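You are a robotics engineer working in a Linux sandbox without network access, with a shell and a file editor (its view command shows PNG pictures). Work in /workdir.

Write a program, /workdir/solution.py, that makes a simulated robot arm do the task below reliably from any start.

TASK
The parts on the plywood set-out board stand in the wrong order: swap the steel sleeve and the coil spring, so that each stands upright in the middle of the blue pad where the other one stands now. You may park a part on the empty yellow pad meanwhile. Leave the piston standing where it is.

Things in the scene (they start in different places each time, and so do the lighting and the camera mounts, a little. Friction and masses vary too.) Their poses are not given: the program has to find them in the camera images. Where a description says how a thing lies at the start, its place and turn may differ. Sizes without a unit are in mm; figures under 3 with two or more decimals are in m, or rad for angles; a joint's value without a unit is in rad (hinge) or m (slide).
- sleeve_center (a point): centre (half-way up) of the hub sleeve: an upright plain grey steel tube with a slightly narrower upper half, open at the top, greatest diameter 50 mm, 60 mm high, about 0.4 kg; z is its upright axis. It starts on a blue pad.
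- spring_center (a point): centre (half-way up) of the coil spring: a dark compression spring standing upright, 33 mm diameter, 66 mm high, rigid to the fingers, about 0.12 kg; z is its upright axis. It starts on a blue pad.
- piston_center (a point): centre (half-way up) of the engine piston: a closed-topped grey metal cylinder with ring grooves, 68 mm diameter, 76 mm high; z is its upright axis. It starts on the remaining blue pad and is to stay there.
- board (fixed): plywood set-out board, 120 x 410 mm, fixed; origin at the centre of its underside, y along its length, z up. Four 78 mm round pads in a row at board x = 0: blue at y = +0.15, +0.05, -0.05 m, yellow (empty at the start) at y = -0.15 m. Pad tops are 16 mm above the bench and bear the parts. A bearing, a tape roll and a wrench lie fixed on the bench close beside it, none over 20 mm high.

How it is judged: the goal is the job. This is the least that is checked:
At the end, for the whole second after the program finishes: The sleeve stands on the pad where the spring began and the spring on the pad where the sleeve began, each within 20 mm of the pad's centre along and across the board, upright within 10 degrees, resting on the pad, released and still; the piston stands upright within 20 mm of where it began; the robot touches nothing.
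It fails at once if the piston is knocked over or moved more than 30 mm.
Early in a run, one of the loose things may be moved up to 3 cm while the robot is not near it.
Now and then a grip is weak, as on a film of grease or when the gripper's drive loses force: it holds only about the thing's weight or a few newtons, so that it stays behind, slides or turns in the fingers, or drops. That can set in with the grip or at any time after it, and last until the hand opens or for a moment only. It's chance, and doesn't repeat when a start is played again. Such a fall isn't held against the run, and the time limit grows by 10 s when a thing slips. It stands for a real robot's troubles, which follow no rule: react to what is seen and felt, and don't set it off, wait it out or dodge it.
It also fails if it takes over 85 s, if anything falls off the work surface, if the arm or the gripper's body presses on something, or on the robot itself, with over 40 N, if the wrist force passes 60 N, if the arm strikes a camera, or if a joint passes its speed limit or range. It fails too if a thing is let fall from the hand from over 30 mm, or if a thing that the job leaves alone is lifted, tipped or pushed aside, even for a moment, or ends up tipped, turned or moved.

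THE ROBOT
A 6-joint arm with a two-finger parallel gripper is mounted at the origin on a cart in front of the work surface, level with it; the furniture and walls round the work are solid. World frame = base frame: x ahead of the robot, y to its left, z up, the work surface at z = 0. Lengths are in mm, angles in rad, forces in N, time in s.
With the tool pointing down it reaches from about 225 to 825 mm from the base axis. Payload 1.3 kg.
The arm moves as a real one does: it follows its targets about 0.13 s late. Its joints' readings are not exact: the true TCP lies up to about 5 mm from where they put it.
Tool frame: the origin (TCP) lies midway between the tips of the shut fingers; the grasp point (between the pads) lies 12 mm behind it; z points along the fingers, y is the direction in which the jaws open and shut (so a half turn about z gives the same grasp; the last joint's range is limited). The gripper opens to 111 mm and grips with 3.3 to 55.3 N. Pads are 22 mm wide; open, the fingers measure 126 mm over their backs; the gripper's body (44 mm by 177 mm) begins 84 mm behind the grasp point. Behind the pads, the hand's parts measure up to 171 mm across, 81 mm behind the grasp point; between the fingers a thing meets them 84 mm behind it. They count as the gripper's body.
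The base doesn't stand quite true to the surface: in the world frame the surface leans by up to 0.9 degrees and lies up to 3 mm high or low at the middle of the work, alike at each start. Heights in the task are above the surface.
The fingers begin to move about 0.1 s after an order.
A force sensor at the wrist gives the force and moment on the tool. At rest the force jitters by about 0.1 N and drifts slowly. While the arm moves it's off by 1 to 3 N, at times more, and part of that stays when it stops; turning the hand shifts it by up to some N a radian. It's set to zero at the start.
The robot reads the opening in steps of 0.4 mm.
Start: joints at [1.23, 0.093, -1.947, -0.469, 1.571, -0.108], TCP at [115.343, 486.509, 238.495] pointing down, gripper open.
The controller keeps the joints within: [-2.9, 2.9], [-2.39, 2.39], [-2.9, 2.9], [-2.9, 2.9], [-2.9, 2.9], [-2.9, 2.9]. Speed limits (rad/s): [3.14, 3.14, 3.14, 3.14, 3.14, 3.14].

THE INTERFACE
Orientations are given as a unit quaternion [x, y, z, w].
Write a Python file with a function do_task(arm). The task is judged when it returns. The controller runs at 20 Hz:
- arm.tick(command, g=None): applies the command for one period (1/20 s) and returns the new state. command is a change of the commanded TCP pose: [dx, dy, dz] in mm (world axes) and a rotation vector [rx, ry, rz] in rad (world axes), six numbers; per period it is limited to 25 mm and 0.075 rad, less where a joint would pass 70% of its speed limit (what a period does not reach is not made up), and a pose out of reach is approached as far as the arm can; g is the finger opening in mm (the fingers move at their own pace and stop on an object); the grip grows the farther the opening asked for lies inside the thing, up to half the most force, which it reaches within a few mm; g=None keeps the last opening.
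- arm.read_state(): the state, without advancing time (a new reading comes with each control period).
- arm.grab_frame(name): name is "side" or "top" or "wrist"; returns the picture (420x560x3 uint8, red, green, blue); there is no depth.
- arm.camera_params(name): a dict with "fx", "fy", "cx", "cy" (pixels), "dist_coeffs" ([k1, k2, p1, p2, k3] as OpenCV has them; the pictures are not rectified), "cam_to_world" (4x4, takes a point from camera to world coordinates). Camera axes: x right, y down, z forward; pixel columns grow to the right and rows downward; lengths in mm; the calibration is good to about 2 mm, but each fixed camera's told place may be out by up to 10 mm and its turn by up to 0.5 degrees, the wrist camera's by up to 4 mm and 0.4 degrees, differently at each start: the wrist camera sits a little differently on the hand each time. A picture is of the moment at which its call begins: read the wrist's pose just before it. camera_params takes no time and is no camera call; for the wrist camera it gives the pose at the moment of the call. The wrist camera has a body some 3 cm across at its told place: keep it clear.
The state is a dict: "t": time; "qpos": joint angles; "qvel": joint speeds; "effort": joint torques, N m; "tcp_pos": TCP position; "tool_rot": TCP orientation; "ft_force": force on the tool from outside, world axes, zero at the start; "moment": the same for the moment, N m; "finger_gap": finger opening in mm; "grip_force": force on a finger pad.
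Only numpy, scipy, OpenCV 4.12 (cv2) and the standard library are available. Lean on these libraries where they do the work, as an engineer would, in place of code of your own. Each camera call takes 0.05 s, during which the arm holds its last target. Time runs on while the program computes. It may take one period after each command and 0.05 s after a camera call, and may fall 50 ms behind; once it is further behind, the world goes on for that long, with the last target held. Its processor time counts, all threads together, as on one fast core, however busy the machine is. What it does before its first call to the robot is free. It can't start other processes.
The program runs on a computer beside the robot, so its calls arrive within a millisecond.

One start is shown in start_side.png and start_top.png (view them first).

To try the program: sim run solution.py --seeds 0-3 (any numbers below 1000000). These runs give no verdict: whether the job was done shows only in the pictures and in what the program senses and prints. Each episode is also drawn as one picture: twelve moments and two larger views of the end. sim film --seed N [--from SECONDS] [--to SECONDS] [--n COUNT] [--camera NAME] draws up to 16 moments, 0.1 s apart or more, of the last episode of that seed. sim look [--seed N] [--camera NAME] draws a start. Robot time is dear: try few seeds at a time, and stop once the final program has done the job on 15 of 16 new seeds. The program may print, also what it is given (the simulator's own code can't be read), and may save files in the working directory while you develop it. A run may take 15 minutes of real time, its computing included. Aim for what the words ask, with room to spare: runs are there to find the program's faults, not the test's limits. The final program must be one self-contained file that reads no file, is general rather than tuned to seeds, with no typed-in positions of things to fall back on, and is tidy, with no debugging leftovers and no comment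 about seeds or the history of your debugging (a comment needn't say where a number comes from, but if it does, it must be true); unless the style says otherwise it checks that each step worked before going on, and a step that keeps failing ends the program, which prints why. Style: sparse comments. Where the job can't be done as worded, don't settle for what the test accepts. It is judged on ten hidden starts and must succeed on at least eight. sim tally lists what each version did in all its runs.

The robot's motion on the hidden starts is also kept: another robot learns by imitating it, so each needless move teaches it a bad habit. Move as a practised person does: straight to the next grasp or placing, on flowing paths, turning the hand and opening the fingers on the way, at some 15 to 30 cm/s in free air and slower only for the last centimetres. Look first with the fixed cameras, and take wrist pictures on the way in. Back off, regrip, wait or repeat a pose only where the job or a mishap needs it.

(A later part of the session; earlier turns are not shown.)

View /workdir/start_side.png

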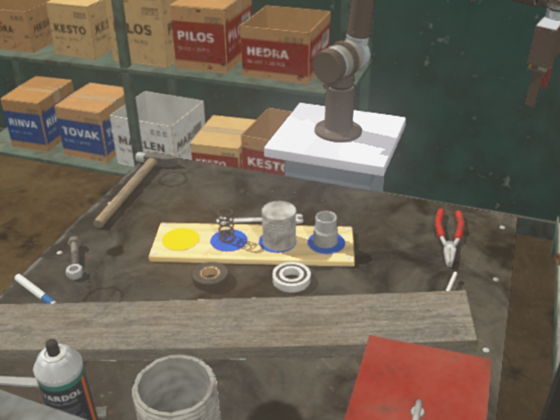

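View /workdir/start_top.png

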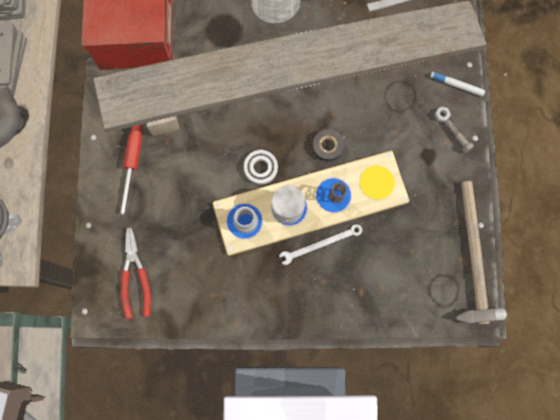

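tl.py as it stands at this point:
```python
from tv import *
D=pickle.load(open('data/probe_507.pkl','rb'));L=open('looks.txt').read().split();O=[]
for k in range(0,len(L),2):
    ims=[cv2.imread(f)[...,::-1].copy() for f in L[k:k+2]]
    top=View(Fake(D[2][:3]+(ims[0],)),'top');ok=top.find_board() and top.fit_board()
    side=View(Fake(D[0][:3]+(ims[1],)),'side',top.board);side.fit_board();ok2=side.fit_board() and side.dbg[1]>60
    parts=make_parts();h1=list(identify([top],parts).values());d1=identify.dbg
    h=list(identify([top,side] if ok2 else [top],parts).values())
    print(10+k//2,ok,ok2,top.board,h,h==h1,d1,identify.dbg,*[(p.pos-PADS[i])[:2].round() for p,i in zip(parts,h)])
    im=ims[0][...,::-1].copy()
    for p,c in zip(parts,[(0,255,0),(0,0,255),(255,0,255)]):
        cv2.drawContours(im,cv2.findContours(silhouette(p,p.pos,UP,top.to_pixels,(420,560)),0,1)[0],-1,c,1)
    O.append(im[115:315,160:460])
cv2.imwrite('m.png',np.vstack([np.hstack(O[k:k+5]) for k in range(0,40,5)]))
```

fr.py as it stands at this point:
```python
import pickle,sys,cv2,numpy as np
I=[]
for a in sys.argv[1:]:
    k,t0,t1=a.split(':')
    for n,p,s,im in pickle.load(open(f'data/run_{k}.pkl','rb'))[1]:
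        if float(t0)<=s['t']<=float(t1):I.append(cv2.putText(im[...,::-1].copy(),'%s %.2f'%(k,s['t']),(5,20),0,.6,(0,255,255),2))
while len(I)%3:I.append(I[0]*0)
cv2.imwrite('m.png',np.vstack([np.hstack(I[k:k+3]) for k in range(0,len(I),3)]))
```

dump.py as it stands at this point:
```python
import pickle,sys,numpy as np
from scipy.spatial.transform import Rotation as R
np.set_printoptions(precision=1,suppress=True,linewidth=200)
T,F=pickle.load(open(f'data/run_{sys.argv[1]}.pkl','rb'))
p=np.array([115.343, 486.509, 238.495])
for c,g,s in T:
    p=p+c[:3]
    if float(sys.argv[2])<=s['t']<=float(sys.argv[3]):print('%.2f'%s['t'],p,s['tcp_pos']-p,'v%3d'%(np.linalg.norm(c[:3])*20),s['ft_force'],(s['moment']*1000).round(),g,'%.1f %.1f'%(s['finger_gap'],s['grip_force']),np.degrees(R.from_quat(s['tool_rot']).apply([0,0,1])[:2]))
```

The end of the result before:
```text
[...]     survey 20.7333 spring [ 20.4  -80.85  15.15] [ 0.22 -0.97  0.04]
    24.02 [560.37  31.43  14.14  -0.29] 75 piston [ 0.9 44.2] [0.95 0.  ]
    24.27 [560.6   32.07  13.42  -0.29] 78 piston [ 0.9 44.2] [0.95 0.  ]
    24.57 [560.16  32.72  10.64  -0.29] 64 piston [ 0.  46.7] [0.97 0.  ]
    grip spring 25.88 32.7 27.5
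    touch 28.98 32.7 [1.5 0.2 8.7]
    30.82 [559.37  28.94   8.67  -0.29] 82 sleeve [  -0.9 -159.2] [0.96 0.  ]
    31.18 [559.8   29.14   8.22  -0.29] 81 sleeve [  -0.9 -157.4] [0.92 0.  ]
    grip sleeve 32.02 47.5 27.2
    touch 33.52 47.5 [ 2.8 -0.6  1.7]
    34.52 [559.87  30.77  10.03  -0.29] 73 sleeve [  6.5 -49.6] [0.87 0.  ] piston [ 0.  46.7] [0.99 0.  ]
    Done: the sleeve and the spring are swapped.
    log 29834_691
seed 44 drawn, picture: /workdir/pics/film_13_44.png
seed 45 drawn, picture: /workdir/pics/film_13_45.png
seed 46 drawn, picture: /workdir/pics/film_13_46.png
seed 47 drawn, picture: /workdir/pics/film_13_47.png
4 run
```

```bash
cd /workdir; python3 tl.py 2>&1 | cut -c1-110 | tail -42; python3 fr.py 29834_691:2:3.6 29834_691:9.3:10.4 27890_542:20.8:22; python3 dump.py 31497_346 8.3 9.0;  python3 dump.py 29834_691 11.5 13.9
```

View /workdir/m.png

View /workdir/pics/film_13_46.png

```text
10 True False [600.94  -3.4  -12.86  -0.23] [1, 2, 0] True [2210, 3400] [2210, 3400] [0. 6.] [1. 2.] [-1. -6.]
11 True False [494.35   9.08  18.28  -0.34] [2, 0, 1] True [1954, 3025] [1954, 3025] [ 4. -3.] [-3.  6.] [6. 1
12 True False [488.16  14.24 -11.04  -0.26] [0, 2, 1] True [1774, 2638] [1774, 2638] [16. 17.] [-12.   2.] [6.
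13 True False [591.78  26.37  22.31  -0.15] [0, 1, 2] True [2149, 2909] [2149, 2909] [ 19. -11.] [15.  6.] [-8
14 True False [564.35  -5.86  18.43   0.28] [1, 2, 0] True [2117, 3280] [2117, 3280] [1. 0.] [3. 3.] [3. 1.]
15 True False [590.75  83.35  22.63  -0.31] [1, 0, 2] True [2294, 3195] [2294, 3195] [-4. 14.] [-12.   4.] [1.
16 True False [608.15  69.7   -6.54  -0.11] [0, 2, 1] True [2215, 3144] [2215, 3144] [20.  7.] [12.  3.] [-6. 
17 True False [593.94 -35.88  25.78  -0.08] [2, 0, 1] True [2221, 3298] [2221, 3298] [-6.  5.] [-4. -2.] [ 1. 
18 True False [527.36 -46.88  -9.54  -0.28] [2, 0, 1] True [2045, 3094] [2045, 3094] [  1. -12.] [ 9. -1.] [-1
19 True False [584.98  68.49  -8.93  -0.29] [0, 2, 1] True [2208, 3190] [2208, 3190] [-1.  5.] [20.  3.] [-3. 
20 True False [534.94  23.23   2.77   0.03] [1, 2, 0] True [1988, 2932] [1988, 2932] [ 2. -2.] [-3. -7.] [-3. 
21 True False [559.96  41.34  -7.56  -0.32] [2, 1, 0] True [2205, 3068] [2205, 3068] [ 7. -4.] [6. 2.] [2. 7.]
22 True False [528.52  15.62 -11.45   0.09] [1, 0, 2] True [1716, 2617] [1716, 2617] [16. 15.] [ 16. -13.] [-1
23 True False [590.29  70.11  -0.23  -0.3 ] [2, 0, 1] True [2154, 3260] [2154, 3260] [-13.   5.] [8. 3.] [ 2. 
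24 True False [496.49  16.39  15.37   0.  ] [0, 1, 2] True [1810, 2744] [1810, 2744] [ -6. -10.] [-8. -5.] [ 4
25 True False [482.05 -12.62  -9.42  -0.12] [1, 2, 0] True [2080, 2928] [2080, 2928] [-14.   0.] [15. -2.] [-6
26 True False [618.73  92.72  -0.89   0.15] [2, 0, 1] True [2257, 3347] [2257, 3347] [-6. -4.] [-14.  -2.] [ 1
27 True False [639.6   53.58 -10.38  -0.15] [0, 2, 1] True [2447, 3396] [2447, 3396] [20. 19.] [19. -3.] [-3. 
28 True False [465.49  41.03  16.24  -0.31] [2, 1, 0] True [1844, 2900] [1844, 2900] [-14.   2.] [-18.   6.] [
29 True False [425.18  -8.06   0.94  -0.17] [2, 0, 1] True [1855, 2677] [1855, 2677] [10. -6.] [20. 17.] [-5. 
30 True False [513.14  94.89  -3.22   0.05] [0, 1, 2] True [1984, 2764] [1984, 2764] [-15. -17.] [-12.   3.] [
31 True False [538.28 -31.69 -11.    -0.03] [2, 1, 0] True [2218, 3039] [2218, 3039] [-10. -18.] [-19. -19.] [
32 True False [631.75  48.73   3.44  -0.13] [1, 2, 0] True [2385, 3409] [2385, 3409] [-3.  5.] [11. 10.] [5. 7
33 True False [606.63 -34.34   2.54  -0.16] [2, 1, 0] True [2258, 3044] [2258, 3044] [-12.  20.] [ 13. -13.] [
34 True False [519.35  67.61  14.69   0.13] [1, 0, 2] True [1829, 2756] [1829, 2756] [0. 6.] [-1.  4.] [ 1. -3
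35 True False [593.42 -24.31   6.21   0.3 ] [0, 1, 2] True [2146, 2878] [2146, 2878] [ 10. -12.] [-10. -21.] [
36 True False [509.76 -14.61   3.61  -0.06] [2, 0, 1] True [2057, 3124] [2057, 3124] [3. 5.] [3. 0.] [-3. -4.]
37 True False [529.44 -82.3   -6.93   0.12] [1, 0, 2] True [2033, 2970] [2033, 2970] [6. 2.] [18. 18.] [-4. -6
38 True False [532.28 -29.39  21.1    0.09] [0, 2, 1] True [2048, 3014] [2048, 3014] [ 7. -6.] [4. 1.] [0. 0.]
39 True False [509.58 104.54   3.71  -0.12] [1, 2, 0] True [1857, 2872] [1857, 2872] [ 5. -3.] [ 4. 20.] [1. 5
40 True False [461.72  73.29  18.59  -0.33] [1, 0, 2] True [1991, 2914] [1991, 2914] [ -4. -17.] [14.  0.] [ 2
41 True False [483.8  -53.1    1.83   0.22] [2, 0, 1] True [2029, 2746] [2029, 2746] [16.  5.] [-17.  -6.] [-3
42 True False [514.33 -18.82   3.79   0.11] [0, 1, 2] True [2088, 2780] [2088, 2780] [11. 19.] [20. 14.] [3. 4
43 True False [609.76  65.76   2.82   0.26] [0, 1, 2] True [2041, 2856] [2041, 2856] [14. 12.] [19. 11.] [-5. 
44 True False [ 609.64 -111.81    6.29    0.34] [2, 1, 0] True [2220, 3246] [2220, 3246] [-12.  -7.] [-15.  19
45 True False [592.48  72.99   3.01   0.23] [0, 2, 1] True [2181, 3148] [2181, 3148] [-18.  11.] [-10.  -1.] [
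46 True False [575.16  49.05  15.32   0.1 ] [0, 1, 2] True [2078, 3128] [2078, 3128] [ -2. -19.] [-7. -4.] [ 4
47 True False [578.21  38.35  25.1   -0.25] [0, 2, 1] True [2137, 3184] [2137, 3184] [ 7. -1.] [1. 4.] [ 0. -4
48 True False [448.28  76.76 -11.03   0.16] [0, 1, 2] True [1792, 2586] [1792, 2586] [14.  8.] [-6. 15.] [ 0. 
49 True False [554.12 -93.06  -1.4    0.05] [1, 0, 2] True [2335, 3111] [2335, 3111] [-15.  18.] [2. 9.] [-2. 
8.30 [ 600.7 -176.3   46.1] [0.6 0.4 0.9] v  0 [-0.2 -0.5 -0.8] [-25.  12.  14.] 32 51.0 0.0 [0.1 0.2]
8.35 [ 600.7 -176.3   46.1] [-0.1 -0.7  0.7] v  0 [-1.1  0.1  0.4] [ 24. 230.   6.] 32 45.4 27.5 [-0.  -0.2]
8.40 [ 600.7 -176.3   47.2] [-0.  -0.7 -0.4] v 21 [-0.6  0.  -0.2] [  7. 134. -14.] None 45.4 27.4 [-0.  -0.2]
8.45 [ 600.7 -176.3   49.4] [-0.  -0.7 -2.6] v 44 [-0.7  0.  -0.1] [ -8. 119.  -8.] None 45.4 27.4 [-0.  -0.2]
8.50 [ 600.7 -176.3   53.5] [-0.  -0.7 -6.7] v 81 [-0.6 -0.  -0. ] [-13. 109.   6.] None 45.4 27.4 [-0.  -0.2]
8.55 [ 600.6 -176.    59.2] [  0.1  -1.  -11.9] v114 [0.  0.1 3.2] [-62. -20.  10.] None 45.4 27.7 [-0.  -0.2]
8.60 [ 600.3 -174.8   66.4] [ -0.   -1.5 -16.7] v146 [ 1.1 -0.2  3.4] [-121. -232.    1.] None 44.7 27.7 [-0.1  0. ]
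8.65 [ 599.6 -171.5   74.3] [ -0.4  -3.2 -20.9] v170 [ 0.6 -0.7  2.7] [ -90. -145.   48.] None 43.6 27.7 [-0.2  0.3]
8.70 [ 598.6 -166.4   80.3] [ -0.6  -6.9 -21.5] v160 [ 0.5 -0.6  1.6] [-52. -68.  31.] None 42.2 27.7 [-0.4  0.3]
8.75 [ 597.1 -159.4   84.6] [  0.1 -12.1 -18.7] v166 [-0.6  0.2  2.1] [ -4. 127.  40.] None 39.8 27.7 [-0.4  0.3]
8.80 [ 595.2 -150.2   87.1] [  2.4 -18.5 -13.2] v193 [-0.5 -0.3  0.1] [-37.   3.  -5.] None 35.6 0.0 [-0.2  0.2]
8.85 [ 595.2 -150.2   88.2] [  1.9 -15.2  -8.3] v 21 [-0.7  0.2 -0.2] [-48.   4.   6.] 100 33.1 0.0 [-0.  0.]
8.90 [ 595.2 -150.2   90.6] [  0.8 -11.4  -6.6] v 47 [-0.5  0.5 -0.4] [-39.  17.  -4.] 100 32.4 0.0 [-0.1 -0.2]
8.95 [ 595.2 -150.2   94.8] [ 0.2 -7.  -8.3] v 85 [-0.3 -0.7 -0.8] [-48.  32.  -3.] 100 35.9 0.0 [-0.2 -0.4]
9.00 [ 595.2 -150.2  100.8] [  0.3  -1.2 -12. ] v119 [ 0.1 -0.1 -1.1] [-24.  37.  -0.] 100 42.2 0.0 [-0.3 -0.3]
11.53 [606.2 171.1  46.1] [0.2 0.6 0.9] v  0 [-2.2  0.7 -0.2] [122. 517.  25.] 32 51.0 1.1 [0.  0.2]
11.58 [606.2 171.1  46.1] [0.4 0.5 0.9] v  0 [0.  0.4 0.1] [-30. 133.   1.] 32 47.2 27.3 [0.1 0. ]
11.63 [606.2 171.1  47.3] [ 0.5  0.3 -0.3] v 22 [-0.6  0.7  0.4] [181. 247.  12.] None 47.2 27.3 [0.1 0.2]
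11.68 [606.2 171.1  49.6] [ 0.5  0.2 -2.6] v 46 [ 0.3  0.2 -0.2] [-18.  72.  -1.] None 47.2 27.2 [0.1 0. ]
11.73 [606.2 171.1  53.9] [ 0.5  0.2 -6.9] v 85 [ 0.1  0.2 -0.1] [63. 84.  4.] None 47.2 27.2 [0.1 0.1]
11.78 [606.2 171.1  59.9] [  0.3   0.  -12.9] v120 [2.7 0.8 0.5] [ 132. -353.   -2.] None 47.2 27.3 [-0.  0.]
11.83 [606.1 170.8  67.7] [ -2.4  -0.3 -20.6] v155 [ 1.   0.1 -2.6] [  30. -197.    4.] None 47.2 27.2 [-0.6 -0.1]
11.88 [605.9 170.1  77.1] [ -5.8  -0.6 -29.2] v189 [-0.  -0.1 -7.6] [-19.  18.   4.] None 47.2 26.9 [-1.3 -0.3]
11.93 [605.5 168.8  88.2] [ -7.8   0.4 -36. ] v224 [-1.4 -0.1 -8.2] [-43.  56.  -5.] None 47.2 26.9 [-1.7 -0.4]
11.98 [604.8 166.5 100.9] [ -7.6   2.5 -40.3] v257 [-1.1  1.  -6.4] [67. 11.  4.] None 47.2 26.9 [-1.7 -0.3]
12.03 [603.8 163.2 113.4] [ -6.4   4.8 -42.1] v259 [-1.2  1.1 -5.6] [ 60. -43.  -3.] None 47.2 26.9 [-1.6 -0.3]
12.08 [602.6 159.4 123.9] [ -5.1   6.8 -40.8] v226 [-0.7  0.9 -5. ] [ 52. -26.  16.] None 47.2 26.9 [-1.5 -0.3]
12.13 [601.  154.4 132.5] [ -3.6   9.2 -37.1] v199 [-1.3  1.1 -5.2] [ 66. -27.  15.] None 47.2 26.9 [-1.3 -0.2]
12.18 [598.8 147.3 139.4] [ -1.7  13.  -32.6] v204 [ 0.4  1.3 -4.4] [ 70. -71.   6.] None 47.2 26.9 [-1.2 -0.2]
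12.23 [595.8 137.7 144.9] [  0.2  18.2 -28.3] v229 [ 0.3  0.3 -4.3] [123. -68.   6.] None 47.2 26.9 [-1.1 -0.1]
12.28 [592.1 125.9 148.6] [  2.7  24.1 -23.5] v258 [-0.7  0.9 -5.8] [111. 104.  -0.] None 47.2 26.9 [-1.  -0.1]
12.33 [588.1 113.2 150.5] [  6.4  28.7 -16.9] v267 [ 0.8  2.  -4.6] [201. -95.   3.] None 47.2 26.9 [-0.7 -0. ]
12.38 [584.1 100.4 151. ] [  8.8  30.9 -10.8] v267 [ 1.4  0.7 -3.9] [ 66. -89.  -1.] None 47.2 27.0 [-0.4 -0. ]
12.43 [580.1  87.6 151. ] [ 9.4 31.6 -7.6] v267 [ 0.2  0.1 -4.2] [ 36. -78.  20.] None 47.2 27.0 [-0.4 -0. ]
12.48 [576.1  74.9 151. ] [ 8.7 31.7 -7. ] v267 [-0.1 -0.2 -3.5] [  1. -20.   8.] None 47.2 26.9 [-0.6 -0.1]
12.53 [572.2  62.1 151. ] [ 7.5 31.7 -7.4] v267 [ 1.1  0.4 -3.9] [-4. 25. 12.] None 47.2 26.9 [-0.9 -0.1]
12.58 [568.2  49.3 151. ] [ 7.2 31.8 -7.6] v267 [ 0.2  1.  -4.8] [-5. 15. 22.] None 47.2 26.9 [-1.  -0.1]
12.63 [564.2  36.5 151. ] [ 7.4 31.8 -7.2] v267 [ 0.3  1.4 -5.1] [-16. -15.   9.] None 47.2 26.9 [-1.  -0.1]
12.68 [560.2  23.7 150.8] [ 7.6 31.8 -6.5] v267 [ 0.3  1.1 -4.8] [ 4. -9. 14.] None 47.2 26.9 [-1. -0.]
12.73 [556.2  10.9 150.3] [ 7.7 31.8 -5.9] v267 [-0.5  0.9 -4.2] [  3. -11.   1.] None 47.2 26.9 [-0.9 -0. ]
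12.78 [552.2  -1.8 149.6] [ 7.6 31.8 -5.4] v267 [ 0.   0.2 -4.8] [ -9. -21.  14.] None 47.2 26.9 [-1.  0.]
12.83 [548.2 -14.6 148.6] [ 7.6 31.8 -4.7] v267 [ 0.3  1.5 -5.3] [4. 9. 6.] None 47.2 26.9 [-0.9  0. ]
12.88 [544.2 -27.3 147.3] [ 7.7 31.9 -3.9] v267 [ 0.2  0.5 -4.3] [-12. -30.   2.] None 47.2 26.9 [-0.9  0.1]
12.93 [540.3 -40.  145.6] [ 7.7 31.8 -2.9] v267 [ 0.2  0.5 -5.4] [-12.   1.   1.] None 47.2 26.9 [-0.9  0.1]
12.98 [536.4 -52.4 142.5] [ 7.7 31.6 -0.8] v267 [-0.6 -0.5 -4.5] [-3.  1. -1.] None 47.2 26.9 [-0.9  0.1]
13.03 [532.7 -64.1 137.2] [ 7.6 30.7  2.8] v267 [-0.8  0.  -3.7] [-12.  18.  10.] None 47.2 26.9 [-0.8  0.1]
13.08 [529.4 -74.8 129.9] [ 7.4 28.9  7.6] v267 [ 0.2  0.2 -4.9] [-49. -38.   4.] None 47.2 26.9 [-0.8  0.1]
13.13 [526.6 -83.6 121.2] [ 6.2 25.8 13. ] v253 [ 0.2  0.2 -5.9] [-28.  33.   9.] None 47.2 26.9 [-0.7  0.1]
13.18 [524.5 -90.5 112. ] [ 5.5 20.9 18.7] v234 [-0.3 -0.1 -4.5] [-21.  61.  -3.] None 47.2 26.9 [-0.4 -0.1]
13.23 [522.7 -96.1 102.9] [ 5.  14.9 22. ] v214 [ 0.9 -0.3 -3.9] [-81. -75.  12.] None 47.2 27.0 [-0.2 -0.6]
13.28 [ 521.3 -100.8   94.5] [ 3.   9.6 22.1] v195 [-1.  -0.6 -4.6] [-120.   12.    3.] None 47.2 26.9 [-0.3 -0.7]
13.33 [ 520.1 -104.5   86.7] [ 1.   5.3 20.6] v175 [-1.6 -0.7 -4.9] [-19.  31.   4.] None 47.2 26.9 [-0.4 -0.5]
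13.38 [ 519.2 -107.4   79.5] [-0.6  1.4 19.3] v155 [-1.  -1.6 -4.4] [-391.  143.   13.] None 47.2 26.9 [-0.6 -0.9]
13.43 [ 518.5 -109.5   73. ] [-0.6  1.4 18. ] v136 [ 0.1 -0.3 -5.5] [-40. -13.   6.] None 47.2 26.9 [-0.4 -0.4]
13.48 [ 518.1 -110.9   67.4] [-0.7  1.3 16.3] v116 [-0.1  0.5 -5.2] [-25.  -4.  -3.] None 47.2 26.9 [-0.3 -0. ]
13.53 [ 517.9 -111.6   62.6] [-1.3 -0.2 14.3] v 96 [-0.4  0.  -5.2] [-49.   5.   7.] None 47.2 26.9 [-0.3 -0. ]
13.58 [ 517.8 -111.8   58.8] [-2.2 -2.4 12.2] v 76 [ 0.1  0.2 -5.3] [-37.  22.   5.] None 47.2 26.9 [-0.4 -0.2]
13.63 [ 517.8 -111.9   56. ] [-2.7 -4.5 10.1] v 56 [-1.7 -0.4  0.7] [ 59. 325. -45.] None 46.8 27.3 [-0.4 -0.4]
13.68 [ 517.8 -111.9   66. ] [-2.5 -5.2 -4. ] v201 [ 1.  -1.  -5.1] [-173. -354.   45.] 76 44.7 27.4 [-0.4 -0.4]
13.73 [ 517.8 -111.9   66. ] [-5.1 -5.1 -6.4] v  0 [-3.2  0.4 -7.9] [ 11. 436.  -3.] 76 44.7 27.5 [-0.9 -0.4]
13.78 [ 517.8 -111.9   66. ] [-1.2 -4.7 -3.2] v  0 [ 0.6 -0.4  0.1] [-77. -91.   2.] 76 48.2 0.0 [-0.1 -0.4]
13.83 [ 517.8 -111.9   66. ] [ 0.1 -2.3 -1.7] v  0 [-0.5  0.4  1.2] [-21.  -1.  -0.] 76 54.6 0.0 [0.2 0.2]
13.88 [ 517.8 -111.9   67.1] [-1.5 -1.6 -4.5] v 22 [ 0.  -0.1 -2. ] [-32.  40.  -1.] None 62.0 0.0 [-0.2  0.1]
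```

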